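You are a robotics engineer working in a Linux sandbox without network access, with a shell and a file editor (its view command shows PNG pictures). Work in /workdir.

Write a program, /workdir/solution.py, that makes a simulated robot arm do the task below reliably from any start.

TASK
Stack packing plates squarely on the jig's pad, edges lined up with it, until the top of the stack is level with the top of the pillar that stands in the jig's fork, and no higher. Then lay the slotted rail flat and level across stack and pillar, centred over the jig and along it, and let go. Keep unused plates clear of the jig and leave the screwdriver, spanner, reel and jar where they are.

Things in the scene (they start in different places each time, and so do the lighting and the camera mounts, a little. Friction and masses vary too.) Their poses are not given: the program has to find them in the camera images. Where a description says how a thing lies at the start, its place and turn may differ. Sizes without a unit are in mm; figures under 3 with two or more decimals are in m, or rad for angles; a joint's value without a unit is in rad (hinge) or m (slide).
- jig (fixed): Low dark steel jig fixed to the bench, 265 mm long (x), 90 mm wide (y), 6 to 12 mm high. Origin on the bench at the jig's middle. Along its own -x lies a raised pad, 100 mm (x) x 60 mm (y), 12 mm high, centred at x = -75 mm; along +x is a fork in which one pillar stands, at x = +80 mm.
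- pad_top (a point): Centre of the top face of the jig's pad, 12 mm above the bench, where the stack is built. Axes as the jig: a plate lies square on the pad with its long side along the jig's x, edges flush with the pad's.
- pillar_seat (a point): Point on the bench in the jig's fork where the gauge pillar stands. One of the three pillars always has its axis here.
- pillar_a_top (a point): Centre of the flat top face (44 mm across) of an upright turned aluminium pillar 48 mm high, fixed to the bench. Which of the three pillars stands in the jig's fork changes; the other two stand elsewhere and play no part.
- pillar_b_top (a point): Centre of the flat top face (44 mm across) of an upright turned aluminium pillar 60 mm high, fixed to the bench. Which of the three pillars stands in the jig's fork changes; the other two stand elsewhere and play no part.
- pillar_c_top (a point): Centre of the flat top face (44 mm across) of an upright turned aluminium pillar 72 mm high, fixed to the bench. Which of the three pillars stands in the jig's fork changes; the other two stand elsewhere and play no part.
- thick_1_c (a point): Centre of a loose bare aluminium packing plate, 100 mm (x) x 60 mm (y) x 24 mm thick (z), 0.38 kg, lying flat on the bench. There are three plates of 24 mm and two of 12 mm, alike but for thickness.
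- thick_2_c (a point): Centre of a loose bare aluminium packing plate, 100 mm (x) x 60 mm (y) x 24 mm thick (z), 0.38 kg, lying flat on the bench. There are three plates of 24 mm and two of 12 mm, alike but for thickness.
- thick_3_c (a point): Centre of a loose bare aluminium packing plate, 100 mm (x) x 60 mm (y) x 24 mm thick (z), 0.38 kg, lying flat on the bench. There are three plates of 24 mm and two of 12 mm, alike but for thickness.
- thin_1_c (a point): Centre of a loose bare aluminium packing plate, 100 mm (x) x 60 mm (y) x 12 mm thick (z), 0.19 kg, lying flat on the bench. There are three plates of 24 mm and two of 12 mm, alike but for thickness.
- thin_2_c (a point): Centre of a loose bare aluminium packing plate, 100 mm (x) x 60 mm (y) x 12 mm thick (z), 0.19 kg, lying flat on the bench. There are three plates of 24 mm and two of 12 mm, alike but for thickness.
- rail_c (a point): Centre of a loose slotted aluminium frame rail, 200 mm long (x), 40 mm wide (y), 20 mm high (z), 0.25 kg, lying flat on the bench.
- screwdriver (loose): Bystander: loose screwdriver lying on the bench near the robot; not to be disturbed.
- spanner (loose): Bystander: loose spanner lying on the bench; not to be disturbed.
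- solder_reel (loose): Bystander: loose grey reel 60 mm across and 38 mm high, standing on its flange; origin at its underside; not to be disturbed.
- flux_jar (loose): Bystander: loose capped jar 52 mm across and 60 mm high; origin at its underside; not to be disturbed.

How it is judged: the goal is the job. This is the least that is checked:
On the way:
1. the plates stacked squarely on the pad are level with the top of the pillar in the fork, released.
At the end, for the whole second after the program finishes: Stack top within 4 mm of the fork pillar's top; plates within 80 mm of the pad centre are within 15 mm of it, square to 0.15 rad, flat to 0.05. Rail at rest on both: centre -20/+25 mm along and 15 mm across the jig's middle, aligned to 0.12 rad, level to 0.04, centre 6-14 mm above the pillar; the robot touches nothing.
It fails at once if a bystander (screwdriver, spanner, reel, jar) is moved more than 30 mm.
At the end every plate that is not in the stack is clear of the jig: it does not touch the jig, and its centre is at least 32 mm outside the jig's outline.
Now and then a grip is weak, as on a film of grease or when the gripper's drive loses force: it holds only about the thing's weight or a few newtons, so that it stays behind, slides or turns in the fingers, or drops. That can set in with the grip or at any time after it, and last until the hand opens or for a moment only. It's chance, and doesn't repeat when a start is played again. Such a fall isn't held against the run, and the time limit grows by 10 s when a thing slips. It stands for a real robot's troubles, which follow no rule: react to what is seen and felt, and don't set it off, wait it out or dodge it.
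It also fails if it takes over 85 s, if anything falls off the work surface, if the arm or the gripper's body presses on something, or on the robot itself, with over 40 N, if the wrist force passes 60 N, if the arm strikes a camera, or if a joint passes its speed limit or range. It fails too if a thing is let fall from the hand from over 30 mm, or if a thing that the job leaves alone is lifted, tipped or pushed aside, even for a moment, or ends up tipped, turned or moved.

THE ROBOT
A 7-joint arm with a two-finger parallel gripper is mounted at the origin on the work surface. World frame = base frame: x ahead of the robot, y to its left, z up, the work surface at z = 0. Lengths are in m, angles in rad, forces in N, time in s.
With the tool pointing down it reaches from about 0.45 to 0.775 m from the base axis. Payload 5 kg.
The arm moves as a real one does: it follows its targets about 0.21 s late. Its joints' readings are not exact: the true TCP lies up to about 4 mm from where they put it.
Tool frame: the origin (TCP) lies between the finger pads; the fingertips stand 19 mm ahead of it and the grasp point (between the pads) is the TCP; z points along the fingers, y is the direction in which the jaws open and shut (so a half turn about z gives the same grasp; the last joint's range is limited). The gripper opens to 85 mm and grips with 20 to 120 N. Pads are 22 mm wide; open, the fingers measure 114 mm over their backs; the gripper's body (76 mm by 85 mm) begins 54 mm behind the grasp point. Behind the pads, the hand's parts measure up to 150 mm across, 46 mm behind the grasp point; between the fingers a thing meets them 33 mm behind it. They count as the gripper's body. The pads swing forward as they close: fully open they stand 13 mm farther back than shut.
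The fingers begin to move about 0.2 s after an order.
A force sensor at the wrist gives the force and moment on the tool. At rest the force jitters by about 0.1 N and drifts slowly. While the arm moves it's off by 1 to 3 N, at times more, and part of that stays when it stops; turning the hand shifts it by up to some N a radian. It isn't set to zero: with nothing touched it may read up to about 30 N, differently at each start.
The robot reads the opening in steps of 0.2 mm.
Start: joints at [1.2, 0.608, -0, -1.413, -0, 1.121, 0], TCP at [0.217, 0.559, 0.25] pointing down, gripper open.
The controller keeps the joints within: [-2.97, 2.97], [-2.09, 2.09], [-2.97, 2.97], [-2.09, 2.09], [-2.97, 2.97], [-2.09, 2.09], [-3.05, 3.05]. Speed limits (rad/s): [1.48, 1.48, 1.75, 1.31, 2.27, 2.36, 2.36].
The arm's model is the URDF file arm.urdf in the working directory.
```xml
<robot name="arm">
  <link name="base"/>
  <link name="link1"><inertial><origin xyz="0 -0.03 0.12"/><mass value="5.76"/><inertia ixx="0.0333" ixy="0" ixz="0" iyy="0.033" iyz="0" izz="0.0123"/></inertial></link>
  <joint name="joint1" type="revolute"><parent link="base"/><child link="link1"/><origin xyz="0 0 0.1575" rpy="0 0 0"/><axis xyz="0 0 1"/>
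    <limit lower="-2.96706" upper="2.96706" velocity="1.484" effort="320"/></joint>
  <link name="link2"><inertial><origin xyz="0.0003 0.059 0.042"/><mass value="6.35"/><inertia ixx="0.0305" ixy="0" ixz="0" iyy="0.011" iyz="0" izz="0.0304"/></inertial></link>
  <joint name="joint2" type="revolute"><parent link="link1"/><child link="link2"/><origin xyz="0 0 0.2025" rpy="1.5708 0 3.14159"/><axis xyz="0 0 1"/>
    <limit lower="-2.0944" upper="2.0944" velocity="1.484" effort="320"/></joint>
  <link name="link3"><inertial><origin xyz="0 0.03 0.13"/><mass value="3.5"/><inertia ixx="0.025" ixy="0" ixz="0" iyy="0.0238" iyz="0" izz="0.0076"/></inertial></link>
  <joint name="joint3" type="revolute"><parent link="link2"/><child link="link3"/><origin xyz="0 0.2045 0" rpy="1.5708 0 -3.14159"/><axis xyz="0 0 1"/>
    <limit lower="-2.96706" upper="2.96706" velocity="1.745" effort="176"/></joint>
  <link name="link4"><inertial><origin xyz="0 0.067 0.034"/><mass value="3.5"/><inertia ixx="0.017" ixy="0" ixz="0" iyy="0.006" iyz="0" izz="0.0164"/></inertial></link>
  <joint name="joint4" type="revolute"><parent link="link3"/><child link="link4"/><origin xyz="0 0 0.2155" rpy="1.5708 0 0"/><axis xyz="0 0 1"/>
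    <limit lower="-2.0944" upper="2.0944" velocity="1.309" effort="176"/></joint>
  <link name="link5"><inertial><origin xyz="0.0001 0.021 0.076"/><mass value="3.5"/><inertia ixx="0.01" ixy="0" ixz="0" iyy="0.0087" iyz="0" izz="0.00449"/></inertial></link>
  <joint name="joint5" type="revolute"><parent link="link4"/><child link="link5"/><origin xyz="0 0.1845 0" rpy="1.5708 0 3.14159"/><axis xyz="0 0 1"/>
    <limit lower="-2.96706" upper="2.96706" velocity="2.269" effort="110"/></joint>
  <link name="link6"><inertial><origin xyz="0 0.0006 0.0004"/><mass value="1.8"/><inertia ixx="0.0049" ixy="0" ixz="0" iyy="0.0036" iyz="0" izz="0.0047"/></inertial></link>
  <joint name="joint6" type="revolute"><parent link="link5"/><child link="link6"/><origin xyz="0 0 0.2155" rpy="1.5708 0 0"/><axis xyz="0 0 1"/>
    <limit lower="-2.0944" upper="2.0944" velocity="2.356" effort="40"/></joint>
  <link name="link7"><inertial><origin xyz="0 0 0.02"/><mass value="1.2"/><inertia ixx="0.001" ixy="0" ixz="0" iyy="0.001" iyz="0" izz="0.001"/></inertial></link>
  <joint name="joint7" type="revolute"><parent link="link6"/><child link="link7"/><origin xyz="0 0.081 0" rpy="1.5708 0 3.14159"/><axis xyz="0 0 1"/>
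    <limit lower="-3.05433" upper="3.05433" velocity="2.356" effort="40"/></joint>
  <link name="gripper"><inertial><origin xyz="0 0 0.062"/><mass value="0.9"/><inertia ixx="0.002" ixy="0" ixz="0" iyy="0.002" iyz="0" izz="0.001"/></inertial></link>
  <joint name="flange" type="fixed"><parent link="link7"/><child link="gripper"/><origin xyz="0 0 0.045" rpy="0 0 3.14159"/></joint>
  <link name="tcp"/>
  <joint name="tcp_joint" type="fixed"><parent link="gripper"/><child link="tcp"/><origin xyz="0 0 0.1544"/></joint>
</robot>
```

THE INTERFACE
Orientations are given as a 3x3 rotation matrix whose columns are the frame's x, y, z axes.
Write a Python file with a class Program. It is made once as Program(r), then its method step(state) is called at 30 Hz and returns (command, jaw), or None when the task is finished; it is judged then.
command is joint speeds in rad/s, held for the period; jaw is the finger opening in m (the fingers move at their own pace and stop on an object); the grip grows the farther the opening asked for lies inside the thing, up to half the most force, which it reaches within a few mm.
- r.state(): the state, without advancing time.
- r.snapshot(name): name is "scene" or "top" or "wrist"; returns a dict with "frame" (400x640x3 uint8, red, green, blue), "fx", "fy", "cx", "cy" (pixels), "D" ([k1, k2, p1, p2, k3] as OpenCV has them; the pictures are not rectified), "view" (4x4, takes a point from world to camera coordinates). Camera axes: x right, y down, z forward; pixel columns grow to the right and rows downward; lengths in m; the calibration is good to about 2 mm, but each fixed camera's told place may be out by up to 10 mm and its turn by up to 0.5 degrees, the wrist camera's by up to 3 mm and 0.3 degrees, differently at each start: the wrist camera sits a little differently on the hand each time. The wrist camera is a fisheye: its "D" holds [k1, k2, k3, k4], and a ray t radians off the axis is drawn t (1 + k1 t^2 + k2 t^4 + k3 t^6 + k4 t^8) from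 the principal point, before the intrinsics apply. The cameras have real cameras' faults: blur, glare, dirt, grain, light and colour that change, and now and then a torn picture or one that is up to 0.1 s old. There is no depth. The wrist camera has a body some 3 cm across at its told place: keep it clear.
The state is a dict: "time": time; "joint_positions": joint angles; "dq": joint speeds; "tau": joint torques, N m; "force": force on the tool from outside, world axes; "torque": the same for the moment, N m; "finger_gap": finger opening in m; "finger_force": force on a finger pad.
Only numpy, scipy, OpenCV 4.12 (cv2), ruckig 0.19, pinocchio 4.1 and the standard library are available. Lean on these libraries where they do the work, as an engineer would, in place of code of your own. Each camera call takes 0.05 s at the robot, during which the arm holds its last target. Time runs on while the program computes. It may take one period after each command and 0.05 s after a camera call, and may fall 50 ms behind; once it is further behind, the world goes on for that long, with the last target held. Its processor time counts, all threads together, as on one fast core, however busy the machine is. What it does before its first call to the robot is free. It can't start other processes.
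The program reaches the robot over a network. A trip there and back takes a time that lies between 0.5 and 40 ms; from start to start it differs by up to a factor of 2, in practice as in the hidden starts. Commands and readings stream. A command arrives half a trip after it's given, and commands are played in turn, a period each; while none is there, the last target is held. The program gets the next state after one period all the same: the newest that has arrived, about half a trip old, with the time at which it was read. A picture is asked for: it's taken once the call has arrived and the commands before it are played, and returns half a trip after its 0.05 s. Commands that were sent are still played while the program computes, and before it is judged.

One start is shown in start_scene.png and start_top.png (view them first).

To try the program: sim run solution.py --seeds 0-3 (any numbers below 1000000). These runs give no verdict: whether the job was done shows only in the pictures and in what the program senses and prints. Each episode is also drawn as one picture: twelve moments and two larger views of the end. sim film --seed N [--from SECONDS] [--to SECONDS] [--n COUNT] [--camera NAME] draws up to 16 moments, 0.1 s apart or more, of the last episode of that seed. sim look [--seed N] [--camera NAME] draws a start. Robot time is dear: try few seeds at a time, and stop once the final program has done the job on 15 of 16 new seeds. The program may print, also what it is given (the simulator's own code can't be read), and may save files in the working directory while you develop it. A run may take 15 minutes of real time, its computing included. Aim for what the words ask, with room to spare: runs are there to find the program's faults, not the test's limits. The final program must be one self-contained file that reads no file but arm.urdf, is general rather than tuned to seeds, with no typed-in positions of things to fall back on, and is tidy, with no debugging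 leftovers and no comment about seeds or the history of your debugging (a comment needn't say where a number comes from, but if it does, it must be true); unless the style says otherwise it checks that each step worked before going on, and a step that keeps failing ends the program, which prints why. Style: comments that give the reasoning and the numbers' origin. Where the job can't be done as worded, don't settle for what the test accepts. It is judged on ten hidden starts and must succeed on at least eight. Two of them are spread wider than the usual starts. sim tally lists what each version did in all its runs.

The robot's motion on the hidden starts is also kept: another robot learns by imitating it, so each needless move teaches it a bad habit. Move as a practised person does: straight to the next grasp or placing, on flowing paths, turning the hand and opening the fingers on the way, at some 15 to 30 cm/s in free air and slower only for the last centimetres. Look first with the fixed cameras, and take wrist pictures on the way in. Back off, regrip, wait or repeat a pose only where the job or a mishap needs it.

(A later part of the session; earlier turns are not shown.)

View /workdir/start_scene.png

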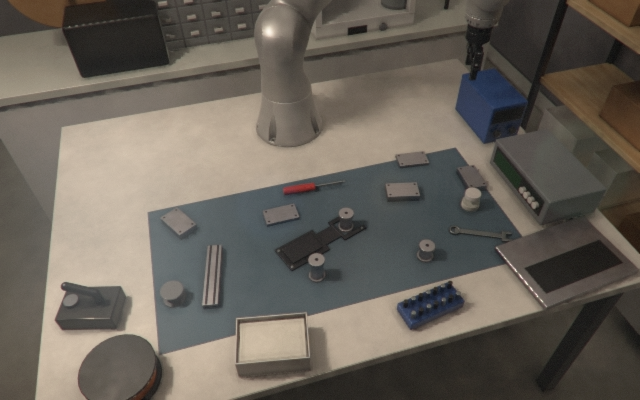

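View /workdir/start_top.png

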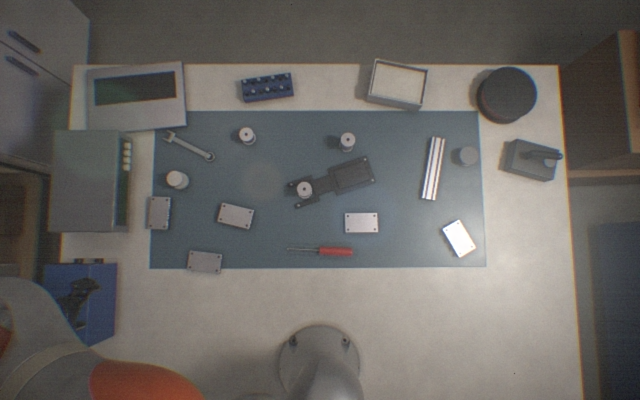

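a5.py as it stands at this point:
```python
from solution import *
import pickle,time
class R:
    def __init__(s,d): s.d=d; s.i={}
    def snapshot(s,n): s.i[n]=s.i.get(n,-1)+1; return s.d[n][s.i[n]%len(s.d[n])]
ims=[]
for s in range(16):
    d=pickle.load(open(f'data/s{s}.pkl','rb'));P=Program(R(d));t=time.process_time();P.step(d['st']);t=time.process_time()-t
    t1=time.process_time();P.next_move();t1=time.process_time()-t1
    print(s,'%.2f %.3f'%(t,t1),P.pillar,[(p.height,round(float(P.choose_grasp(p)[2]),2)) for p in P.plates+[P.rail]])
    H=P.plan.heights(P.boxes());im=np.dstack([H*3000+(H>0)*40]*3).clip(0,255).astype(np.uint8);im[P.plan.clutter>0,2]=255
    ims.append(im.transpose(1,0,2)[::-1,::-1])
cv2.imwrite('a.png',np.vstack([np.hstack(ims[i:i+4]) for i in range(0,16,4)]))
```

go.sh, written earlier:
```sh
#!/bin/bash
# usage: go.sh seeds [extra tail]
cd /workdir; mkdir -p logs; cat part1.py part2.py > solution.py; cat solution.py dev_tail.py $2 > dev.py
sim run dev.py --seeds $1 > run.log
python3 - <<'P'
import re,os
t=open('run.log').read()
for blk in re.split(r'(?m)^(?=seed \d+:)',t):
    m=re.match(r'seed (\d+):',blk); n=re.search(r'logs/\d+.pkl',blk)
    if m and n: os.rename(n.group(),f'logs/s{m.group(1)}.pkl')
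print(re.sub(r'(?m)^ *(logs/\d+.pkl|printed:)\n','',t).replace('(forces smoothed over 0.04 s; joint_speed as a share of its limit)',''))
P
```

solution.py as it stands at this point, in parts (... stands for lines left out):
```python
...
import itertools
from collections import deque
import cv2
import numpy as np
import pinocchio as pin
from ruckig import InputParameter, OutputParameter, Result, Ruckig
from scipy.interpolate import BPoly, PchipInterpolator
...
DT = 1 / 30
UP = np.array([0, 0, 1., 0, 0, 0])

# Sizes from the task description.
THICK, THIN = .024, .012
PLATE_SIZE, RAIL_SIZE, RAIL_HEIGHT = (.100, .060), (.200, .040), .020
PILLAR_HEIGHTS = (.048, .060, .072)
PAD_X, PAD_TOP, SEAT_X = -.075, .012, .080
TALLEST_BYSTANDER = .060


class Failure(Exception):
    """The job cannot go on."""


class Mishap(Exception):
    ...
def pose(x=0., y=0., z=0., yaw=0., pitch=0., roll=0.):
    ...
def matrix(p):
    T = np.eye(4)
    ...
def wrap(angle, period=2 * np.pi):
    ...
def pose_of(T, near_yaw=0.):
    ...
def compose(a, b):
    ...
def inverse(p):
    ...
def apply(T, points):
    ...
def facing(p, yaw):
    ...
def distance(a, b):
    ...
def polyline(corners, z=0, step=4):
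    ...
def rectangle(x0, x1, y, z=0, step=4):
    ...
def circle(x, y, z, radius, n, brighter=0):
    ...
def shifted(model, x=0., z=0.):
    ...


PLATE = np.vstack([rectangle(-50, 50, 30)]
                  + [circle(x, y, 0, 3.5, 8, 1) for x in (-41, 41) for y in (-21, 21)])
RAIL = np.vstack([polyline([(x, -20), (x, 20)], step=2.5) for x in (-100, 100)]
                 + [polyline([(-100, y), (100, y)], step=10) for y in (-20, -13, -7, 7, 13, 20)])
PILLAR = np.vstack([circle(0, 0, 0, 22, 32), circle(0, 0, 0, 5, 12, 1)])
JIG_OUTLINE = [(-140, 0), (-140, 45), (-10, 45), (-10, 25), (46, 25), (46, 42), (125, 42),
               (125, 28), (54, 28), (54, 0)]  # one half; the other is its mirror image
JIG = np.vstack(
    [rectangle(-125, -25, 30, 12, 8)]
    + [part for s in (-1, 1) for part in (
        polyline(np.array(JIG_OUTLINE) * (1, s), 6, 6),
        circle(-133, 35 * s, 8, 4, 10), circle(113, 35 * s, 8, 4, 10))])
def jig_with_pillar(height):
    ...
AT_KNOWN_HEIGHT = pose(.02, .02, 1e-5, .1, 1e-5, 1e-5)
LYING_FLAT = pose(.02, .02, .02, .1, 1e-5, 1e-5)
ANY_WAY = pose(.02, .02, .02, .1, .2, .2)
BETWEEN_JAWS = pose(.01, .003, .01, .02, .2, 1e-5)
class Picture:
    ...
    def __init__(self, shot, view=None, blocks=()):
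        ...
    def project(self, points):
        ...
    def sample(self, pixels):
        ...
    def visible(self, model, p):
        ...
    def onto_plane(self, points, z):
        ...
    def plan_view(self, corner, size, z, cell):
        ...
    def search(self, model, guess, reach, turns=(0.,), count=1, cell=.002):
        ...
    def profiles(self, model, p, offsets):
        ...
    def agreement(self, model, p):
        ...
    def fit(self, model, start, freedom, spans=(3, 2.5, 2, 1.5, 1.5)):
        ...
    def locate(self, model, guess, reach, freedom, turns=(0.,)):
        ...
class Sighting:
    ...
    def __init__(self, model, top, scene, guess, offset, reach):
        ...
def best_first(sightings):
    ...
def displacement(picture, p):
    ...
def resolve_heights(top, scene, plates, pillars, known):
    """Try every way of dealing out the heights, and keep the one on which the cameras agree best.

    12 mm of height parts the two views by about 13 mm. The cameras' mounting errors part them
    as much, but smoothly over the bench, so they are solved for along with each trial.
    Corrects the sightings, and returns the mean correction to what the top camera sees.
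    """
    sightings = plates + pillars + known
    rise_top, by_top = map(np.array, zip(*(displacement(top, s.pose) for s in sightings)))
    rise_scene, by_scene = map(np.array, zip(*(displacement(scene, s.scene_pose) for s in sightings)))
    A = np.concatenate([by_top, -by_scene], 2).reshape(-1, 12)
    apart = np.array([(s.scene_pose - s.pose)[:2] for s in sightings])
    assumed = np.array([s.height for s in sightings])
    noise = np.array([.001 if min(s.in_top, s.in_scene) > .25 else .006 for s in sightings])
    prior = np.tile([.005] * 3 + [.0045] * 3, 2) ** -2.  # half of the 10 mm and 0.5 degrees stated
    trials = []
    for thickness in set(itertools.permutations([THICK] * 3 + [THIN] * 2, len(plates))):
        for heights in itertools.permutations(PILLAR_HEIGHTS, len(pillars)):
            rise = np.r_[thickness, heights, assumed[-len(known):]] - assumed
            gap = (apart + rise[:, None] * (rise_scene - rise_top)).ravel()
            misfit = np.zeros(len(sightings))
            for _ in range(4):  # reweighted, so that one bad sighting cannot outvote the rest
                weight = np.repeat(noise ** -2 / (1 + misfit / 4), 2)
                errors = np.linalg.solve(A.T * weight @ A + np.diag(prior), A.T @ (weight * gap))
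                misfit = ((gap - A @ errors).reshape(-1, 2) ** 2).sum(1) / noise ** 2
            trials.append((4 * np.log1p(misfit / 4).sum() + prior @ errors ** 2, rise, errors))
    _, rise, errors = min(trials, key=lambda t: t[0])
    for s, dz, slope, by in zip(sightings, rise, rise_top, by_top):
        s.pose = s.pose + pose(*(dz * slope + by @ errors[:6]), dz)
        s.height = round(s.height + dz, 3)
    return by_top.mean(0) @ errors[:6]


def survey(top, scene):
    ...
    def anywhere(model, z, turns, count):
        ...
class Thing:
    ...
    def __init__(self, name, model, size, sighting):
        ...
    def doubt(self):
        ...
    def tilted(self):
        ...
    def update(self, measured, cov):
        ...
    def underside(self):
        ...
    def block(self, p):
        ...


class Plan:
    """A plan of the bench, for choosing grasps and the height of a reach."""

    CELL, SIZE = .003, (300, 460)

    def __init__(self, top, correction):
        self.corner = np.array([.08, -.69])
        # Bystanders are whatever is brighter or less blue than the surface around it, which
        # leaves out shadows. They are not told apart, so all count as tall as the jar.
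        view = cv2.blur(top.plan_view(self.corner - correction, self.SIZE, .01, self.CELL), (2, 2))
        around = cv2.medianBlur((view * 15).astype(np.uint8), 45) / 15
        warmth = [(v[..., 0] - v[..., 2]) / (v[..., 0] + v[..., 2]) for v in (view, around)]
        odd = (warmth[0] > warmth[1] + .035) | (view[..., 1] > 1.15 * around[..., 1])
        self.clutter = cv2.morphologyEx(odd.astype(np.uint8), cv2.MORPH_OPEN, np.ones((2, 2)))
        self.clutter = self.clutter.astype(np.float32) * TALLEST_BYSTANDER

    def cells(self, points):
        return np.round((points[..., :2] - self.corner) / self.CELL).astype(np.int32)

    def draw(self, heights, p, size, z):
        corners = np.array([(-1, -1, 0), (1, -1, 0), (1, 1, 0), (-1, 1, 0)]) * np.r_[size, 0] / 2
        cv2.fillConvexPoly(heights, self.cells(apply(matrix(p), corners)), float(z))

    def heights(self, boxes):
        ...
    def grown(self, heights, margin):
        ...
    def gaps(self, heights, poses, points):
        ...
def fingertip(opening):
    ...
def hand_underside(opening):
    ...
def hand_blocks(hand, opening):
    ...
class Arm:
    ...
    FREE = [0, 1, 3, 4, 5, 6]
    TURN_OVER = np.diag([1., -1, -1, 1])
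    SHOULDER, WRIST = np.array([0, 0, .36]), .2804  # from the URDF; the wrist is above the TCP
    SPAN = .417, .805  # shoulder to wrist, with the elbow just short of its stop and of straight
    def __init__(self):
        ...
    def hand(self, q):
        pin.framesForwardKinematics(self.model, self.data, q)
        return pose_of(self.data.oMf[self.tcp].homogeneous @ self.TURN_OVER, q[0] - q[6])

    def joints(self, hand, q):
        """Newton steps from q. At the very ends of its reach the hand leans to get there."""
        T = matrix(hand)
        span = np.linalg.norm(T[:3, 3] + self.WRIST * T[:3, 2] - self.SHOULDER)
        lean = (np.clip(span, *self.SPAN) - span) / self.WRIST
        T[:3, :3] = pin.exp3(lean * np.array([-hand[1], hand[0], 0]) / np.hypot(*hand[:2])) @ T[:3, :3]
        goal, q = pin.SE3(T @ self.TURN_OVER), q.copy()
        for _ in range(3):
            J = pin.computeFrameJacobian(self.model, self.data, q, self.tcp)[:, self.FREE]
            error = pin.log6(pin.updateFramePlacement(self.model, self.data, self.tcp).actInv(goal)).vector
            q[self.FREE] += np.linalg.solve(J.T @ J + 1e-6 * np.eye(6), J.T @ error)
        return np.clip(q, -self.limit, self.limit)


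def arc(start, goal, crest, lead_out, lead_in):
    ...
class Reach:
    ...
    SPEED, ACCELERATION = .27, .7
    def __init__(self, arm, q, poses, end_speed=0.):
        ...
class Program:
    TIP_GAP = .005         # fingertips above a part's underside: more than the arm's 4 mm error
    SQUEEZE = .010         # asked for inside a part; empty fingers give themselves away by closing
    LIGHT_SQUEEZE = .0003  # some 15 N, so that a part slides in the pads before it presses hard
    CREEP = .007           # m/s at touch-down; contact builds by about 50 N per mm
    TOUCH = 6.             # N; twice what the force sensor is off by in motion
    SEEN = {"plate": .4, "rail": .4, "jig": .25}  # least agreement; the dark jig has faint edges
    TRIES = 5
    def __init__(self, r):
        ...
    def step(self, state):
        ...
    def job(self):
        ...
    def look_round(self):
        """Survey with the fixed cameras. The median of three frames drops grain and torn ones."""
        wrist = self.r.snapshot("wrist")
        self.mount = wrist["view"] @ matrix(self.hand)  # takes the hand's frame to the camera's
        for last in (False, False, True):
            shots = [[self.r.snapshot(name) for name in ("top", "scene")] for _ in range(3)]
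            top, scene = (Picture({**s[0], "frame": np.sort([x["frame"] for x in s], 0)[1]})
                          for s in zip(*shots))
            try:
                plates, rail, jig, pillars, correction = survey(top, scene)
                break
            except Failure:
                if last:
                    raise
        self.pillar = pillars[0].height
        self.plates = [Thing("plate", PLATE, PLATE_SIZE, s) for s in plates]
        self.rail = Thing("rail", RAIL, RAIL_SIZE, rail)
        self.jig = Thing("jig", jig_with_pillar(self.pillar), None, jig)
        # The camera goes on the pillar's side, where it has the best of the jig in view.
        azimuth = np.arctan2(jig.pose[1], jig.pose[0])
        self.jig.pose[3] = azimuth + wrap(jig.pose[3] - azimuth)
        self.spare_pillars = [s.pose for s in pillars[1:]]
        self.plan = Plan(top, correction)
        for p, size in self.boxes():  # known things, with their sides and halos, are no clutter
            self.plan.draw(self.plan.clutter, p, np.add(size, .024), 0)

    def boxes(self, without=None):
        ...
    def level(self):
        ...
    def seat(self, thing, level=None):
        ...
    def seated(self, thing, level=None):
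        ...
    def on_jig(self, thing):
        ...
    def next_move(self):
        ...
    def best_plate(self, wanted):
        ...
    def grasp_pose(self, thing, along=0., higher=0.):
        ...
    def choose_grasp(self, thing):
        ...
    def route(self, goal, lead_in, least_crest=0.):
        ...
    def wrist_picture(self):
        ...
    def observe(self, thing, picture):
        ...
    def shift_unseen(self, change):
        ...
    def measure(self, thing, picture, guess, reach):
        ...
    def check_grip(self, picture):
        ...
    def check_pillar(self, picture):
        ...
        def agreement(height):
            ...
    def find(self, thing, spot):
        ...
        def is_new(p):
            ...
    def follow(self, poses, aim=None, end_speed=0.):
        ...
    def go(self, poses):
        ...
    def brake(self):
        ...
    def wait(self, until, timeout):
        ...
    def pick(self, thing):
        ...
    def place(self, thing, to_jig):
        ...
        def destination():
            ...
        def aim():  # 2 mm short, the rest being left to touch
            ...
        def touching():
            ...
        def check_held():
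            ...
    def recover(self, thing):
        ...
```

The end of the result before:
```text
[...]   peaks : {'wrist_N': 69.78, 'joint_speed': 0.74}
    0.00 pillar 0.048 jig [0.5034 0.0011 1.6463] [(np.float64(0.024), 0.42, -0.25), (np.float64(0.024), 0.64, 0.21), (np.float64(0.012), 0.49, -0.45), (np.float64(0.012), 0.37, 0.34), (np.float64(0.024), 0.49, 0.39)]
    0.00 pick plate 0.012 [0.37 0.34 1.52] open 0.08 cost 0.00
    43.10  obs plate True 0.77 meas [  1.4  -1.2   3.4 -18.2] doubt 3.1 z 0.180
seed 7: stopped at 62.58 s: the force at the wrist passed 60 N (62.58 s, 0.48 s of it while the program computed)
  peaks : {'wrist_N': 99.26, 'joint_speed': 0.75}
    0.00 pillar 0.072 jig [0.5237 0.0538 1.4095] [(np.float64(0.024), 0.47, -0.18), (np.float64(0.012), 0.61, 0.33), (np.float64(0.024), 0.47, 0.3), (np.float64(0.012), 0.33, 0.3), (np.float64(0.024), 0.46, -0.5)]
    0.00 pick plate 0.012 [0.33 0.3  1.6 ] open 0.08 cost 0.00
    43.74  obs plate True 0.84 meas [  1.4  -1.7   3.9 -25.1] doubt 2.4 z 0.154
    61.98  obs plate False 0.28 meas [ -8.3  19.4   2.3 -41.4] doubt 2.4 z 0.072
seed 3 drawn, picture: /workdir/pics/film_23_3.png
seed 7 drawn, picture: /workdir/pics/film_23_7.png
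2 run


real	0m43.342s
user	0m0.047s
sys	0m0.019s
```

```bash
cd /workdir; cat > a6.py <<'E'
from solution import *
np.set_printoptions(precision=3,suppress=True,linewidth=200)
A=Arm();q=np.array([1.2,.608,0,-1.413,0,1.121,0]);h=A.hand(q);print(h)
P=arc(h,pose(.37,.34,.018,1.52),.11,0,.012)
qq=q
for p in P[::4]: qq=A.joints(p,qq);print(p,qq)
R=Reach(A,q,P);print(len(R.poses))
E
python3 a6.py
```

```text
[0.217 0.559 0.25  1.2   0.    0.   ]
[0.217 0.559 0.25  1.2   0.    0.   ] [ 1.2    0.608  0.    -1.413 -0.     1.121  0.   ]
[0.217 0.559 0.25  1.2   0.    0.   ] [ 1.2    0.608  0.    -1.413 -0.     1.121  0.   ]
[0.219 0.558 0.249 1.203 0.    0.   ] [ 1.188  0.606  0.    -1.426 -0.     1.11  -0.02 ]
[0.23  0.548 0.242 1.219 0.    0.   ] [ 1.107  0.603  0.    -1.503 -0.     1.036 -0.157]
[0.252 0.527 0.226 1.252 0.    0.   ] [ 0.864  0.666  0.    -1.612 -0.     0.863 -0.556]
[0.281 0.495 0.202 1.302 0.    0.   ] [ 0.431  1.054  0.    -1.322  0.     0.765 -1.295]
[0.311 0.455 0.171 1.36  0.    0.   ] [ 0.132  2.082  0.     2.082  0.     2.082 -2.071]
[0.336 0.414 0.138 1.418 0.    0.   ] [ 0.21   0.64   0.    -0.886 -0.064  0.556 -2.686]
[0.355 0.378 0.105 1.468 0.    0.   ] [ 0.828  0.66   0.    -1.134 -2.081  0.46  -1.074]
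[0.365 0.354 0.076 1.501 0.    0.   ] [ 1.362 -2.082  0.    -2.082 -2.955 -2.082 -3.042]
[0.369 0.342 0.051 1.517 0.    0.   ] [ 1.931 -2.082  0.    -2.082  2.955 -2.082  3.042]
[0.37 0.34 0.03 1.52 0.   0.  ] [ 2.955 -2.082  0.    -1.721 -0.487 -1.672 -0.017]
[0.37  0.34  0.025 1.52  0.    0.   ] [ 2.955 -1.124  0.     1.279  0.759 -0.274 -1.061]
[0.37 0.34 0.02 1.52 0.   0.  ] [ 2.955 -2.082  0.    -2.082 -0.141 -1.107 -3.042]
1644
```

```bash
cd /workdir; python3 - <<'E'
t=open('part2.py').read()
t=t.replace("""            error = pin.log6(pin.updateFramePlacement(self.model, self.data, self.tcp).actInv(goal)).vector
""","""            pin.framesForwardKinematics(self.model, self.data, q)
            error = pin.log6(self.data.oMf[self.tcp].actInv(goal)).vector
""")
t=t.replace('''    def __init__(self, top, correction):
''','''    def __init__(self, top, correction, known):
''')
t=t.replace('''        self.clutter = self.clutter.astype(np.float32) * TALLEST_BYSTANDER
''','''        self.clutter = self.clutter.astype(np.float32) * TALLEST_BYSTANDER
        # The grey reel hardly differs from the mat in colour, but its round flange is plain.
        for _, p in top.search(REEL, pose(.52, 0, REEL_HEIGHT), (.3, .6), cell=self.CELL):
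            cv2.circle(self.clutter, self.cells(p[:2] + correction).tolist(), round(.03 / self.CELL),
                       TALLEST_BYSTANDER, -1)
        for p, size in known:  # these are no clutter, nor are their sides and halos in the picture
            for seen in (p[:2], top.onto_plane(p[:3], .01)):
                self.draw(self.clutter, pose(*seen, 0, p[3]), np.add(size, .02), 0)
''')
t=t.replace('''        self.plan = Plan(top, correction)
        for p, size in self.boxes():  # known things, with their sides and halos, are no clutter
            self.plan.draw(self.plan.clutter, p, np.add(size, .024), 0)
''','''        self.plan = Plan(top, correction, self.boxes())
''')
open('part2.py','w').write(t)
t=open('part1.py').read()
t=t.replace("TALLEST_BYSTANDER = .060","REEL_HEIGHT, TALLEST_BYSTANDER = .038, .060").replace("JIG_OUTLINE = [","REEL = circle(0, 0, 0, 30, 48)\nJIG_OUTLINE = [").replace("round(s.height + dz, 3)","round(float(s.height + dz), 3)")
open('part1.py','w').write(t)
E
cat part1.py part2.py > solution.py; python3 a6.py | tail -3; OMP_NUM_THREADS=1 python3 a5.py | cut -c1-150; ./go.sh 3
```

```text
[0.37  0.34  0.025 1.52  0.    0.   ] [ 0.743  0.803  0.    -1.814 -0.     0.525 -0.777]
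[0.37 0.34 0.02 1.52 0.   0.  ] [ 0.743  0.813  0.    -1.812 -0.     0.516 -0.777]
60
0 0.49 0.007 0.06 [(0.024, 0.0), (0.012, 0.0), (0.012, 0.0), (0.024, 0.0), (0.024, 0.07), (0.02, 0.0)]
1 0.46 0.007 0.06 [(0.024, 0.0), (0.012, 0.0), (0.024, 0.0), (0.012, 0.0), (0.024, 0.4), (0.02, 0.0)]
2 0.46 0.007 0.072 [(0.024, 0.0), (0.024, 0.0), (0.024, 0.0), (0.012, 0.0), (0.012, 0.47), (0.02, 0.0)]
3 0.46 0.005 0.048 [(0.024, 0.0), (0.024, 0.0), (0.012, 0.0), (0.024, 0.0), (0.012, 0.0), (0.02, 0.0)]
4 0.45 0.007 0.048 [(0.024, 0.0), (0.024, 0.0), (0.012, 0.0), (0.012, 0.0), (0.024, 0.19), (0.02, 0.0)]
5 0.46 0.006 0.048 [(0.024, 0.0), (0.012, 0.0), (0.024, 0.0), (0.024, 0.0), (0.012, 0.0), (0.02, 0.07)]
6 0.47 0.007 0.072 [(0.024, 0.1), (0.012, 0.0), (0.024, 0.0), (0.012, 0.0), (0.024, 0.0), (0.02, 0.0)]
7 0.46 0.007 0.072 [(0.024, 0.0), (0.012, 0.08), (0.024, 0.0), (0.012, 0.0), (0.024, 0.0), (0.02, 0.0)]
8 0.45 0.010 0.072 [(0.012, 0.0), (0.024, 0.21), (0.024, 0.1), (0.012, 0.0), (0.024, 0.12), (0.02, 0.0)]
9 0.47 0.006 0.048 [(0.024, 0.0), (0.024, 0.0), (0.012, 0.0), (0.012, 0.0), (0.024, 0.0), (0.02, 0.0)]
10 0.47 0.006 0.072 [(0.024, 0.0), (0.024, 0.0), (0.012, 0.0), (0.024, 0.0), (0.012, 0.0), (0.02, 0.0)]
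11 0.46 0.005 0.06 [(0.024, 0.0), (0.024, 0.0), (0.012, 0.0), (0.024, 0.0), (0.012, 0.0), (0.02, 0.0)]
12 0.46 0.009 0.072 [(0.024, 0.12), (0.024, 0.12), (0.012, 0.0), (0.024, 0.07), (0.012, 0.0), (0.02, 0.0)]
13 0.44 0.007 0.048 [(0.024, 0.0), (0.012, 0.0), (0.024, 0.0), (0.024, 0.28), (0.012, 0.07), (0.02, 0.0)]
14 0.42 0.006 0.072 [(0.024, 0.0), (0.012, 0.19), (0.012, 0.0), (0.024, 0.0), (0.024, 0.0), (0.02, 0.0)]
15 0.42 0.007 0.06 [(0.012, 0.33), (0.024, 0.0), (0.012, 0.0), (0.024, 0.0), (0.024, 0.0), (0.02, 0.0)]
seed 3: ran (23.78 s, 0.47 s of it while the program computed)
  peaks : {'wrist_N': 31.01, 'joint_speed': 0.45}
    0.00 pillar 0.048 jig [0.5034 0.0011 1.6463] [(0.024, 0.42, -0.25), (0.024, 0.64, 0.21), (0.012, 0.49, -0.45), (0.012, 0.37, 0.34), (0.024, 0.49, 0.39)]
    0.00 pick plate 0.012 [0.37 0.34 1.52] open 0.08 cost 0.00
    2.11  obs plate True 0.86 meas [  1.4  -1.1   1.6 -18. ] doubt 3.8 z 0.143
    2.33  obs plate True 0.88 meas [-0.3  1.   0.2 -0.9] doubt 2.9 z 0.110
    2.50  obs plate True 0.89 meas [ 0.1  0.5 -0.3 -0.6] doubt 2.5 z 0.086
    3.50  held 0.93 [ 0.7 -1.2 -8.3  6.   0.2  0. ] floor 0.4 z 19.4
    4.0 s: the plate has slipped from the fingers.
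    4.47  find True [ 0.3703  0.3359  0.0115  1.5078  0.     -0.    ] spot [0.3698 0.3345 0.0339] hand [0.3907 0.3125 0.0718 1.5152]
    4.47 pick plate 0.012 [0.37 0.34 1.51] open 0.08 cost 0.00
    5.10  obs plate True 0.90 meas [-0.1  0.2  0.6  1.1] doubt 1.3 z 0.086
    6.17  held 0.92 [-0.2 -1.3 -7.9  7.6  0.2  0. ] floor 0.4 z 19.0
    8.0 s: the plate has shifted in the fingers.
    8.03   in hand [  0.2  -1.3  -9.9   9.6 -44.    0. ] 0.89
    8.03  obs jig False hidden meas  doubt 5.0 z 0.090
    8.30  obs jig True 0.63 meas [ -0.9   0.8  -3.  -18.2] doubt 4.3 z 0.084
    8.50  obs jig True 0.61 meas [ 0.7  0.2 -0.9  6.1] doubt 3.3 z 0.075
    9.93  obs jig True 0.60 meas [0.5 0.2 2.5 0.9] doubt 0.7 z 0.031
    9.93  placed err [-0.2  0.6  1.7 -8.8] touch dz -2.4 Fmax 20
    9.93 pick plate 0.024 [ 0.42 -0.25  1.13] open 0.08 cost 0.00
    10.96  obs plate False hidden meas  doubt 5.0 z 0.094
    11.22  obs plate True 0.83 meas [-2.1  1.3  1.  -7.5] doubt 3.8 z 0.089
    11.38  obs plate True 0.87 meas [-0.3 -0.2  1.1 -6.1] doubt 3.1 z 0.078
    12.42  held 0.93 [ 0.2 -1.2  3.9  0.3 -0.   0. ] floor -1.2 z 19.1
    14.98  obs jig True 0.62 meas [-0.  -0.4  1.7  1.7] doubt 0.5 z 0.043
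    14.98  placed err [ 0.1 -0.3  0.3  8.8] touch dz -0.8 Fmax 31
    14.98 pick rail 0.02 [ 0.61 -0.37 -0.21] open 0.06 cost 0.00
    16.58  obs rail True 0.71 meas [ -3.4  -0.2   3.1 -22. ] doubt 3.6 z 0.093
    16.85  obs rail True 0.81 meas [ -1.8  -0.1   4.7 -12.7] doubt 2.8 z 0.085
    17.01  obs rail True 0.84 meas [-0.1 -0.7  1.2 -7.2] doubt 2.6 z 0.076
    18.04  held 0.90 [ 0.8 -1.3 -3.7  2.9  0.5  0. ] floor -0.7 z 24.2
    21.47  placed err [ 0.1 -0.2  0.3  0.2] touch dz -0.3 Fmax 26
    Done: 2 plates and the rail on the 48 mm pillar.
seed 3 drawn, picture: /workdir/pics/film_24_3.png
1 run
```

View /workdir/pics/film_24_3.png

```bash
cd /workdir; cat > lg.py <<'E'
import pickle,sys,numpy as np
np.set_printoptions(precision=4,suppress=True,linewidth=200)
def read(s):
    f=open(f'logs/s{s}.pkl','rb');o=[]
    while True:
        try:o.append(pickle.load(f))
        except Exception:return o
if __name__=='__main__':
  s,a,b=sys.argv[1],float(sys.argv[2]),float(sys.argv[3]);n=int(sys.argv[4]) if len(sys.argv)>4 else 1;prev=None;k=0
  for r in read(s):
    if r[0]=='pic':
        if a<r[3]<b: print('  PIC')
    else:
        _,st,tg,h,j,c=r;k+=1
        if a<st['time']<b and k%n==0: print('%.2f'%st['time'],(tg[:3]*1000).round(1),(h[:3]*1000).round(1),'v %.0f'%(1000*np.linalg.norm(h[:3]-prev[1][:3])/(st['time']-prev[0]+1e-9)),'Fz %.1f'%st['force'][2],'jaw %.1f gap %.1f ff %.1f cpu %.0f'%(j*1e3,st['finger_gap']*1e3,st['finger_force'],c*1e3))
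        prev=st['time'],h
E
python3 lg.py 3 3.1 4.1; echo; python3 lg.py 3 6.1 10.2 2; echo; python3 lg.py 3 13.9 15.3
```

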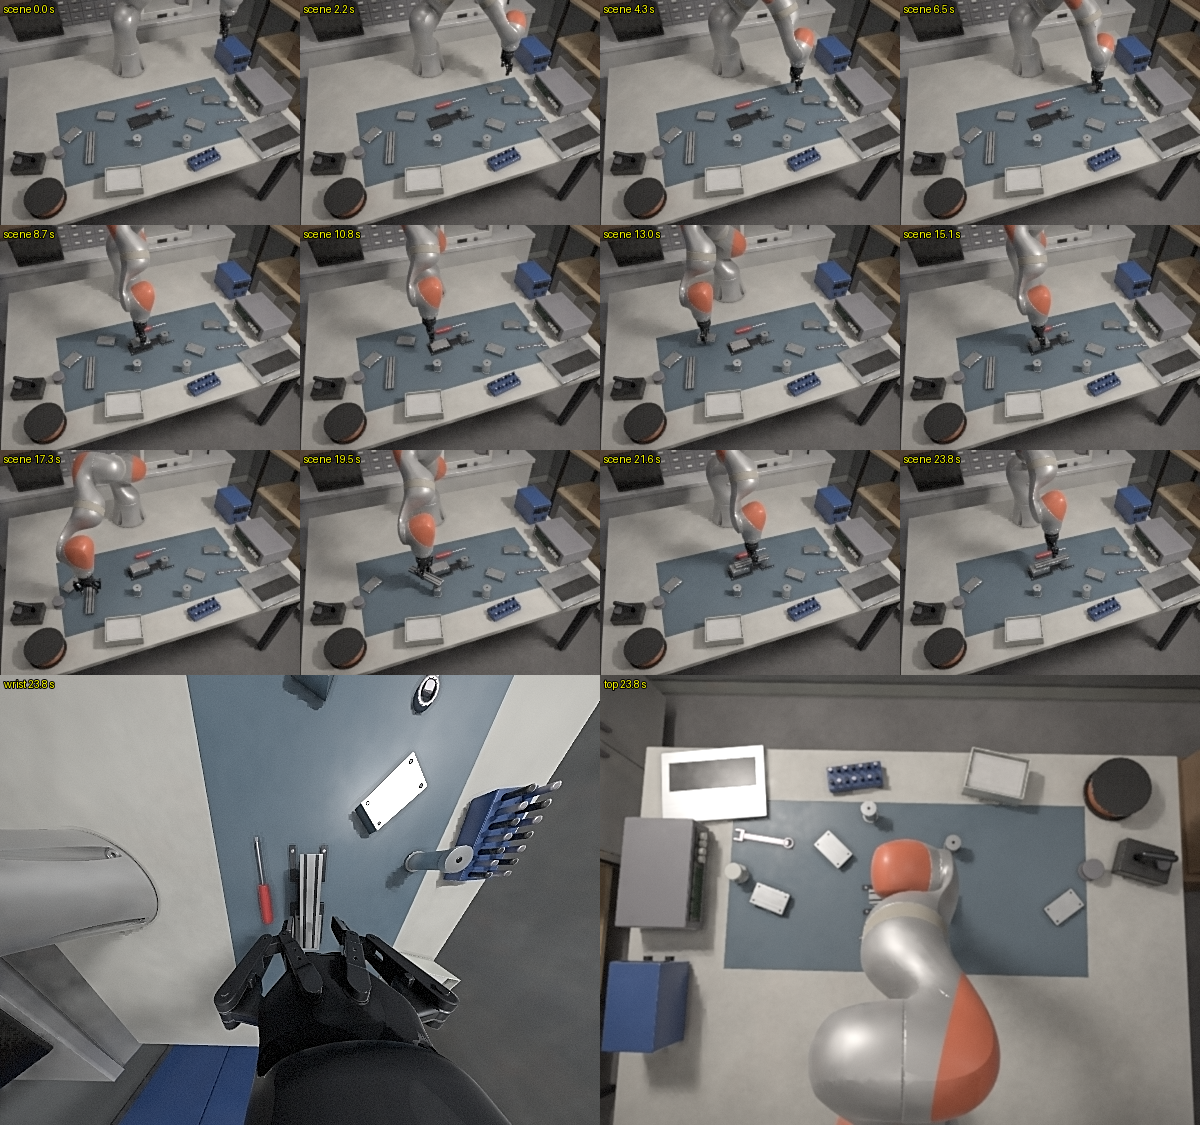

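```text
3.13 [369.1 335.2  18.8] [369.1 335.4  24.4] v 45 Fz -0.2 jaw 50.0 gap 80.0 ff 0.0 cpu 0
3.17 [369.1 335.2  18.8] [369.1 335.3  23.2] v 38 Fz -0.2 jaw 50.0 gap 80.0 ff 0.0 cpu 0
3.20 [369.1 335.2  18.8] [369.1 335.3  22.1] v 31 Fz -0.2 jaw 50.0 gap 80.0 ff 0.0 cpu 0
3.23 [369.1 335.2  18.8] [369.1 335.3  21.3] v 25 Fz -0.2 jaw 50.0 gap 80.0 ff 0.0 cpu 0
3.27 [369.1 335.2  18.8] [369.1 335.2  20.7] v 19 Fz -0.1 jaw 50.0 gap 80.0 ff 0.0 cpu 1
3.30 [369.1 335.2  18.8] [369.1 335.2  20.2] v 14 Fz -0.1 jaw 50.0 gap 80.0 ff 0.0 cpu 1
3.33 [369.1 335.2  18.8] [369.1 335.2  19.8] v 11 Fz -0.1 jaw 50.0 gap 78.6 ff 0.0 cpu 0
3.37 [369.1 335.2  18.8] [369.1 335.2  19.6] v 8 Fz -0.1 jaw 50.0 gap 74.3 ff 0.0 cpu 0
3.40 [369.1 335.2  18.8] [369.1 335.2  19.4] v 6 Fz -0.1 jaw 50.0 gap 69.7 ff 0.0 cpu 0
3.43 [369.1 335.2  18.8] [369.1 335.2  19.2] v 4 Fz 0.1 jaw 50.0 gap 65.1 ff 0.0 cpu 0
3.47 [369.1 335.2  18.8] [369.1 335.2  19.1] v 3 Fz -0.0 jaw 50.0 gap 60.2 ff 0.0 cpu 0
  PIC
3.50 [369.1 335.2  19.3] [369.3 335.4  19.4] v 11 Fz 34.9 jaw 50.0 gap 58.4 ff 55.9 cpu 13
3.60 [369.1 335.2  20.5] [369.4 335.4  19.4] v 1 Fz 31.2 jaw 50.0 gap 58.4 ff 58.6 cpu 0
3.63 [369.1 335.2  22.3] [369.4 335.4  19.4] v 1 Fz 1.2 jaw 50.0 gap 58.1 ff 68.1 cpu 0
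3.67 [369.1 335.2  25. ] [369.4 335.4  19.2] v 6 Fz 7.3 jaw 50.0 gap 58.1 ff 69.0 cpu 0
3.70 [369.1 335.2  28.5] [369.3 335.4  19.2] v 1 Fz -1.9 jaw 50.0 gap 58.5 ff 54.8 cpu 0
3.73 [369.2 335.2  32.8] [369.2 335.3  19.4] v 7 Fz -1.7 jaw 50.0 gap 59.5 ff 18.1 cpu 0
3.77 [369.4 334.9  37.9] [369.1 335.2  19.9] v 15 Fz -1.1 jaw 50.0 gap 59.7 ff 7.5 cpu 0
3.80 [370.2 334.1  43.2] [369.1 335.2  20.8] v 29 Fz -1.5 jaw 50.0 gap 59.7 ff 7.1 cpu 0
3.83 [371.6 332.7  48. ] [369.1 335.2  22.3] v 44 Fz -1.6 jaw 50.0 gap 59.7 ff 6.4 cpu 0
3.87 [373.8 330.5  52.5] [369.1 335.1  24.4] v 61 Fz -1.7 jaw 50.0 gap 59.7 ff 5.2 cpu 0
3.90 [376.7 327.4  56.8] [369.1 335.1  27. ] v 80 Fz -1.0 jaw 50.0 gap 59.7 ff 2.5 cpu 0
3.93 [380.4 323.4  60.9] [369.3 334.9  30.2] v 96 Fz -0.3 jaw 50.0 gap 55.6 ff 0.0 cpu 0
3.97 [383.6 320.   64.3] [369.8 334.5  33.9] v 110 Fz -0.2 jaw 85.0 gap 51.0 ff 0.0 cpu 1
4.00 [386.3 317.1  67.2] [370.6 333.8  37.7] v 121 Fz 0.1 jaw 85.0 gap 50.2 ff 0.0 cpu 0
4.03 [388.4 314.8  69.6] [371.8 332.6  41.8] v 131 Fz 0.0 jaw 85.0 gap 50.0 ff 0.0 cpu 0
4.07 [390.  313.1  71.3] [373.5 331.   45.9] v 141 Fz 0.3 jaw 85.0 gap 50.0 ff 0.0 cpu 0

6.13 [370.2 336.1  18.4] [370.2 336.1  18.7] v 3 Fz 3.5 jaw 50.0 gap 60.2 ff 2.2 cpu 1
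  PIC
6.27 [370.2 336.1  20.2] [370.4 336.3  19. ] v 1 Fz 30.5 jaw 50.0 gap 58.4 ff 58.9 cpu 0
6.33 [370.2 336.1  24.6] [370.4 336.3  19.1] v 0 Fz 29.1 jaw 50.0 gap 58.4 ff 58.9 cpu 0
6.40 [370.2 336.1  32.4] [370.4 336.3  19.3] v 5 Fz 3.5 jaw 50.0 gap 58.2 ff 63.2 cpu 1
6.47 [371.2 335.   42.7] [370.1 336.1  20.5] v 26 Fz -2.7 jaw 50.0 gap 58.1 ff 64.4 cpu 0
6.53 [374.8 331.3  52.1] [370.1 336.   24. ] v 61 Fz -2.7 jaw 50.0 gap 58.1 ff 64.4 cpu 0
6.60 [381.4 324.3  60.4] [370.4 335.7  29.8] v 96 Fz -1.6 jaw 50.0 gap 58.1 ff 64.4 cpu 0
6.67 [390.8 313.7  67.7] [371.6 334.7  37.3] v 121 Fz -2.1 jaw 50.0 gap 58.1 ff 64.4 cpu 0
6.73 [401.6 300.7  73.5] [374.5 331.8  45.4] v 143 Fz -1.5 jaw 50.0 gap 58.1 ff 64.4 cpu 0
6.80 [412.3 287.   77.9] [379.6 326.4  53.4] v 173 Fz -1.9 jaw 50.0 gap 58.1 ff 64.4 cpu 0
6.87 [422.6 272.7  81.4] [386.9 318.4  60.8] v 205 Fz -1.8 jaw 50.0 gap 58.1 ff 64.4 cpu 0
6.93 [432.5 258.   84.2] [395.8 308.1  67.3] v 231 Fz -1.3 jaw 50.0 gap 58.1 ff 64.4 cpu 0
7.00 [441.9 242.8  86.5] [405.4 296.2  72.6] v 247 Fz -1.3 jaw 50.0 gap 58.1 ff 64.4 cpu 1
7.07 [450.8 227.3  88.3] [415.3 283.1  77. ] v 256 Fz -0.6 jaw 50.0 gap 58.1 ff 64.4 cpu 0
7.13 [459.1 211.5  89.8] [425.1 269.2  80.6] v 262 Fz -3.2 jaw 50.0 gap 58.1 ff 64.4 cpu 0
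7.20 [466.9 195.4  91. ] [434.7 254.6  83.6] v 266 Fz -1.6 jaw 50.0 gap 58.1 ff 64.5 cpu 0
7.27 [474.1 178.9  92. ] [443.9 239.6  86. ] v 266 Fz -2.1 jaw 50.0 gap 58.1 ff 64.5 cpu 0
7.33 [480.7 162.3  92.6] [452.5 224.1  87.9] v 268 Fz -0.7 jaw 50.0 gap 58.1 ff 64.5 cpu 0
7.40 [486.8 145.3  93. ] [460.7 208.3  89.5] v 269 Fz -2.2 jaw 50.0 gap 58.1 ff 64.5 cpu 0
7.47 [492.2 128.2  93.2] [468.4 192.1  90.7] v 268 Fz -0.9 jaw 50.0 gap 58.1 ff 64.5 cpu 0
7.53 [497.1 110.9  93.2] [475.5 175.7  91.6] v 269 Fz -1.8 jaw 50.0 gap 58.1 ff 64.5 cpu 0
7.60 [501.3  93.5  92.9] [482.  158.9  92.3] v 270 Fz -1.2 jaw 50.0 gap 58.1 ff 64.5 cpu 0
7.67 [504.9  75.9  92.3] [487.9 142.   92.7] v 269 Fz -1.0 jaw 50.0 gap 58.1 ff 64.5 cpu 0
7.73 [507.8  58.2  91.5] [493.2 124.9  92.8] v 270 Fz -1.1 jaw 50.0 gap 58.1 ff 64.5 cpu 0
7.80 [510.2  40.4  90.4] [497.9 107.5  92.7] v 270 Fz -0.9 jaw 50.0 gap 58.1 ff 64.5 cpu 0
7.87 [511.9  22.6  88.9] [502.   90.   92.4] v 269 Fz -0.7 jaw 50.0 gap 58.1 ff 64.5 cpu 0
7.93 [513.    4.8  87. ] [505.5  72.4  91.7] v 270 Fz -0.6 jaw 50.0 gap 58.1 ff 64.5 cpu 0
8.00 [513.5 -13.   84.5] [508.4  54.7  90.8] v 270 Fz -1.3 jaw 50.0 gap 58.1 ff 64.5 cpu 1
  PIC
8.13 [513.4 -30.6  81.5] [512.2  19.5  87.9] v 266 Fz -1.7 jaw 50.0 gap 58.1 ff 64.5 cpu 0
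8.20 [512.7 -47.3  77.7] [513.    5.5  86.4] v 195 Fz -1.7 jaw 50.0 gap 58.1 ff 64.5 cpu 0
8.27 [511.7 -60.8  73. ] [513.4  -7.   84.8] v 193 Fz -0.5 jaw 50.0 gap 58.1 ff 64.5 cpu 0
  PIC
8.40 [510.5 -69.9  66.7] [513.2 -35.1  79.5] v 217 Fz -1.1 jaw 50.0 gap 58.1 ff 64.5 cpu 0
8.47 [508.9 -74.1  58.4] [512.6 -46.2  76.7] v 156 Fz -1.0 jaw 50.0 gap 58.1 ff 64.5 cpu 0
  PIC
8.59 [508.2 -74.7  50.6] [511.3 -61.6  69.5] v 135 Fz -1.3 jaw 59.7 gap 58.1 ff 64.5 cpu 0
8.66 [508.7 -74.3  44.9] [510.3 -67.   64.9] v 99 Fz -1.0 jaw 59.7 gap 58.1 ff 64.5 cpu 0
8.72 [508.9 -74.2  40.8] [509.6 -70.4  60.1] v 88 Fz -1.7 jaw 59.7 gap 58.1 ff 64.5 cpu 1
8.79 [508.9 -74.2  37.8] [509.1 -72.2  54.8] v 84 Fz -1.5 jaw 59.7 gap 58.1 ff 64.5 cpu 0
8.86 [508.9 -74.2  35.6] [508.9 -73.2  49.6] v 76 Fz -2.2 jaw 59.7 gap 59.7 ff 10.8 cpu 0
8.93 [508.9 -74.2  34.2] [508.9 -73.7  45.2] v 65 Fz -1.9 jaw 59.7 gap 59.7 ff 9.1 cpu 0
8.99 [508.9 -74.2  33.6] [508.8 -73.9  41.5] v 52 Fz -1.9 jaw 59.7 gap 59.7 ff 9.1 cpu 0
9.06 [508.9 -74.2  33.1] [508.8 -74.   38.6] v 40 Fz -2.2 jaw 59.7 gap 59.7 ff 9.1 cpu 0
9.12 [508.9 -74.2  32.6] [508.8 -74.1  36.5] v 28 Fz -1.9 jaw 59.7 gap 59.7 ff 9.1 cpu 0
9.19 [508.9 -74.2  32.2] [508.8 -74.1  35.1] v 19 Fz -1.6 jaw 59.7 gap 59.7 ff 9.1 cpu 0
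9.26 [508.9 -74.2  31.7] [508.8 -74.1  34.1] v 14 Fz -1.4 jaw 59.7 gap 59.7 ff 9.1 cpu 0
9.32 [508.9 -74.2  31.2] [508.8 -74.2  33.3] v 11 Fz -1.6 jaw 59.7 gap 59.7 ff 9.1 cpu 0
9.39 [508.9 -74.2  30.8] [508.8 -74.2  32.7] v 9 Fz 0.2 jaw 59.7 gap 59.7 ff 9.2 cpu 0
9.46 [508.9 -74.2  30.3] [508.9 -74.2  32.2] v 8 Fz 0.8 jaw 59.7 gap 59.7 ff 9.2 cpu 0
9.53 [508.9 -74.2  29.8] [508.9 -74.2  31.7] v 8 Fz 0.8 jaw 59.7 gap 59.7 ff 9.3 cpu 1
9.59 [508.9 -74.2  29.4] [508.9 -74.2  31.2] v 7 Fz 1.1 jaw 59.7 gap 59.7 ff 9.3 cpu 0
9.66 [508.9 -74.2  30.7] [508.9 -74.2  30.7] v 7 Fz 11.7 jaw 78.0 gap 59.7 ff 10.3 cpu 0
9.72 [508.9 -74.2  30.7] [509.  -74.2  30.5] v 4 Fz 20.6 jaw 78.0 gap 59.7 ff 10.9 cpu 0
9.79 [508.9 -74.2  30.7] [509.  -74.2  30.4] v 1 Fz 17.4 jaw 78.0 gap 59.7 ff 10.6 cpu 0
9.86 [508.9 -74.2  30.7] [509.  -74.2  30.5] v 1 Fz 6.8 jaw 78.0 gap 59.7 ff 9.5 cpu 0
  PIC
9.93 [508.9 -74.1  31.3] [508.9 -74.2  30.5] v 2 Fz 0.3 jaw 80.0 gap 65.6 ff 0.0 cpu 29
10.06 [508.9 -74.   34.5] [508.9 -74.2  30.6] v 1 Fz 0.4 jaw 80.0 gap 77.9 ff 0.0 cpu 0
10.12 [508.8 -73.7  40.4] [508.9 -74.2  30.8] v 4 Fz -0.1 jaw 80.0 gap 78.1 ff 0.0 cpu 0
10.19 [508.8 -73.3  49.7] [508.8 -74.1  31.8] v 19 Fz -0.4 jaw 80.0 gap 78.1 ff 0.0 cpu 0

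13.92 [509.3 -74.2  52. ] [506.6 -83.   68.7] v 103 Fz -2.8 jaw 59.7 gap 58.9 ff 64.9 cpu 0
13.95 [509.3 -74.2  50.4] [507.3 -80.8  66.6] v 94 Fz -2.8 jaw 59.7 gap 58.9 ff 64.9 cpu 0
13.98 [509.3 -74.2  49.1] [507.8 -79.1  64.3] v 86 Fz -3.0 jaw 59.7 gap 58.9 ff 64.9 cpu 1
14.02 [509.3 -74.2  47.9] [508.2 -77.8  62.1] v 79 Fz -2.6 jaw 59.7 gap 59.5 ff 30.1 cpu 0
14.05 [509.3 -74.2  46.9] [508.4 -76.9  59.9] v 73 Fz -2.9 jaw 59.7 gap 59.7 ff 15.0 cpu 0
14.08 [509.3 -74.2  46.1] [508.6 -76.2  57.8] v 67 Fz -3.3 jaw 59.7 gap 59.7 ff 13.9 cpu 0
14.12 [509.3 -74.2  45.5] [508.8 -75.6  55.8] v 61 Fz -3.6 jaw 59.7 gap 59.7 ff 13.8 cpu 0
14.15 [509.3 -74.2  45.1] [508.9 -75.3  54. ] v 55 Fz -3.3 jaw 59.7 gap 59.7 ff 13.8 cpu 0
14.18 [509.3 -74.2  44.9] [509.  -75.   52.4] v 50 Fz -3.4 jaw 59.7 gap 59.7 ff 13.8 cpu 0
14.22 [509.3 -74.2  44.6] [509.  -74.8  50.9] v 44 Fz -3.4 jaw 59.7 gap 59.7 ff 13.8 cpu 0
14.25 [509.3 -74.2  44.4] [509.1 -74.6  49.6] v 38 Fz -3.9 jaw 59.7 gap 59.7 ff 13.8 cpu 0
14.28 [509.3 -74.2  44.2] [509.1 -74.5  48.6] v 33 Fz -3.7 jaw 59.7 gap 59.7 ff 13.8 cpu 0
14.32 [509.3 -74.2  43.9] [509.1 -74.4  47.6] v 27 Fz -3.5 jaw 59.7 gap 59.7 ff 13.8 cpu 0
14.35 [509.3 -74.2  43.7] [509.1 -74.3  46.9] v 23 Fz -3.6 jaw 59.7 gap 59.7 ff 13.8 cpu 0
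14.38 [509.3 -74.2  43.5] [509.1 -74.3  46.3] v 19 Fz -3.2 jaw 59.7 gap 59.7 ff 13.8 cpu 0
14.42 [509.3 -74.2  43.2] [509.2 -74.3  45.7] v 16 Fz -3.1 jaw 59.7 gap 59.7 ff 13.8 cpu 1
14.45 [509.3 -74.2  43. ] [509.2 -74.3  45.3] v 14 Fz -3.4 jaw 59.7 gap 59.7 ff 13.8 cpu 0
14.48 [509.3 -74.2  42.8] [509.2 -74.2  44.9] v 12 Fz -3.5 jaw 59.7 gap 59.7 ff 13.8 cpu 0
14.52 [509.3 -74.2  42.5] [509.2 -74.2  44.5] v 11 Fz -3.2 jaw 59.7 gap 59.7 ff 13.8 cpu 0
14.55 [509.3 -74.2  42.3] [509.2 -74.2  44.2] v 9 Fz -3.3 jaw 59.7 gap 59.7 ff 13.8 cpu 0
14.58 [509.3 -74.2  42.1] [509.2 -74.2  43.9] v 9 Fz -3.1 jaw 59.7 gap 59.7 ff 13.8 cpu 0
14.62 [509.3 -74.2  41.8] [509.2 -74.2  43.6] v 8 Fz -3.2 jaw 59.7 gap 59.7 ff 13.8 cpu 0
14.65 [509.3 -74.2  41.6] [509.2 -74.2  43.4] v 8 Fz -3.3 jaw 59.7 gap 59.7 ff 13.8 cpu 0
14.68 [509.3 -74.2  41.4] [509.2 -74.2  43.1] v 8 Fz -3.3 jaw 59.7 gap 59.7 ff 13.8 cpu 0
14.72 [509.3 -74.2  42.9] [509.2 -74.2  42.9] v 7 Fz 12.5 jaw 78.0 gap 59.7 ff 15.4 cpu 0
14.75 [509.3 -74.2  42.9] [509.3 -74.2  42.8] v 4 Fz 21.2 jaw 78.0 gap 59.7 ff 16.0 cpu 0
14.78 [509.3 -74.2  42.9] [509.4 -74.2  42.8] v 4 Fz 30.3 jaw 78.0 gap 59.7 ff 16.8 cpu 0
14.82 [509.3 -74.2  42.9] [509.5 -74.2  42.8] v 2 Fz 31.1 jaw 78.0 gap 59.9 ff 16.8 cpu 0
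14.85 [509.3 -74.2  42.9] [509.5 -74.2  42.8] v 1 Fz 24.6 jaw 78.0 gap 59.7 ff 16.0 cpu 0
14.88 [509.3 -74.2  42.9] [509.5 -74.2  42.8] v 1 Fz 19.3 jaw 78.0 gap 59.7 ff 15.4 cpu 0
14.92 [509.3 -74.2  42.9] [509.5 -74.2  42.9] v 1 Fz 14.7 jaw 78.0 gap 59.7 ff 14.9 cpu 0
14.95 [509.3 -74.2  42.9] [509.5 -74.2  42.8] v 0 Fz -0.4 jaw 78.0 gap 61.2 ff 0.0 cpu 0
  PIC
14.98 [509.3 -74.2  43.4] [509.4 -74.2  42.8] v 4 Fz 0.1 jaw 60.0 gap 65.6 ff 0.0 cpu 19
15.08 [509.3 -74.2  44.7] [509.3 -74.2  42.8] v 1 Fz 0.2 jaw 60.0 gap 77.6 ff 0.0 cpu 0
15.12 [509.3 -74.2  46.6] [509.3 -74.2  42.8] v 1 Fz 0.1 jaw 60.0 gap 77.9 ff 0.0 cpu 0
15.15 [509.3 -74.2  48.8] [509.3 -74.2  42.8] v 1 Fz 0.2 jaw 60.0 gap 78.1 ff 0.0 cpu 0
15.18 [509.3 -74.2  52.4] [509.3 -74.2  43. ] v 4 Fz -0.1 jaw 60.0 gap 78.1 ff 0.0 cpu 0
15.22 [509.3 -74.2  56.6] [509.3 -74.2  43.3] v 10 Fz -0.2 jaw 60.0 gap 78.1 ff 0.0 cpu 0
15.25 [509.3 -74.2  61.4] [509.2 -74.2  43.9] v 18 Fz -0.5 jaw 60.0 gap 78.1 ff 0.0 cpu 0
15.28 [509.3 -74.3  66.2] [509.2 -74.2  44.9] v 29 Fz -1.0 jaw 60.0 gap 76.6 ff 0.0 cpu 0
```

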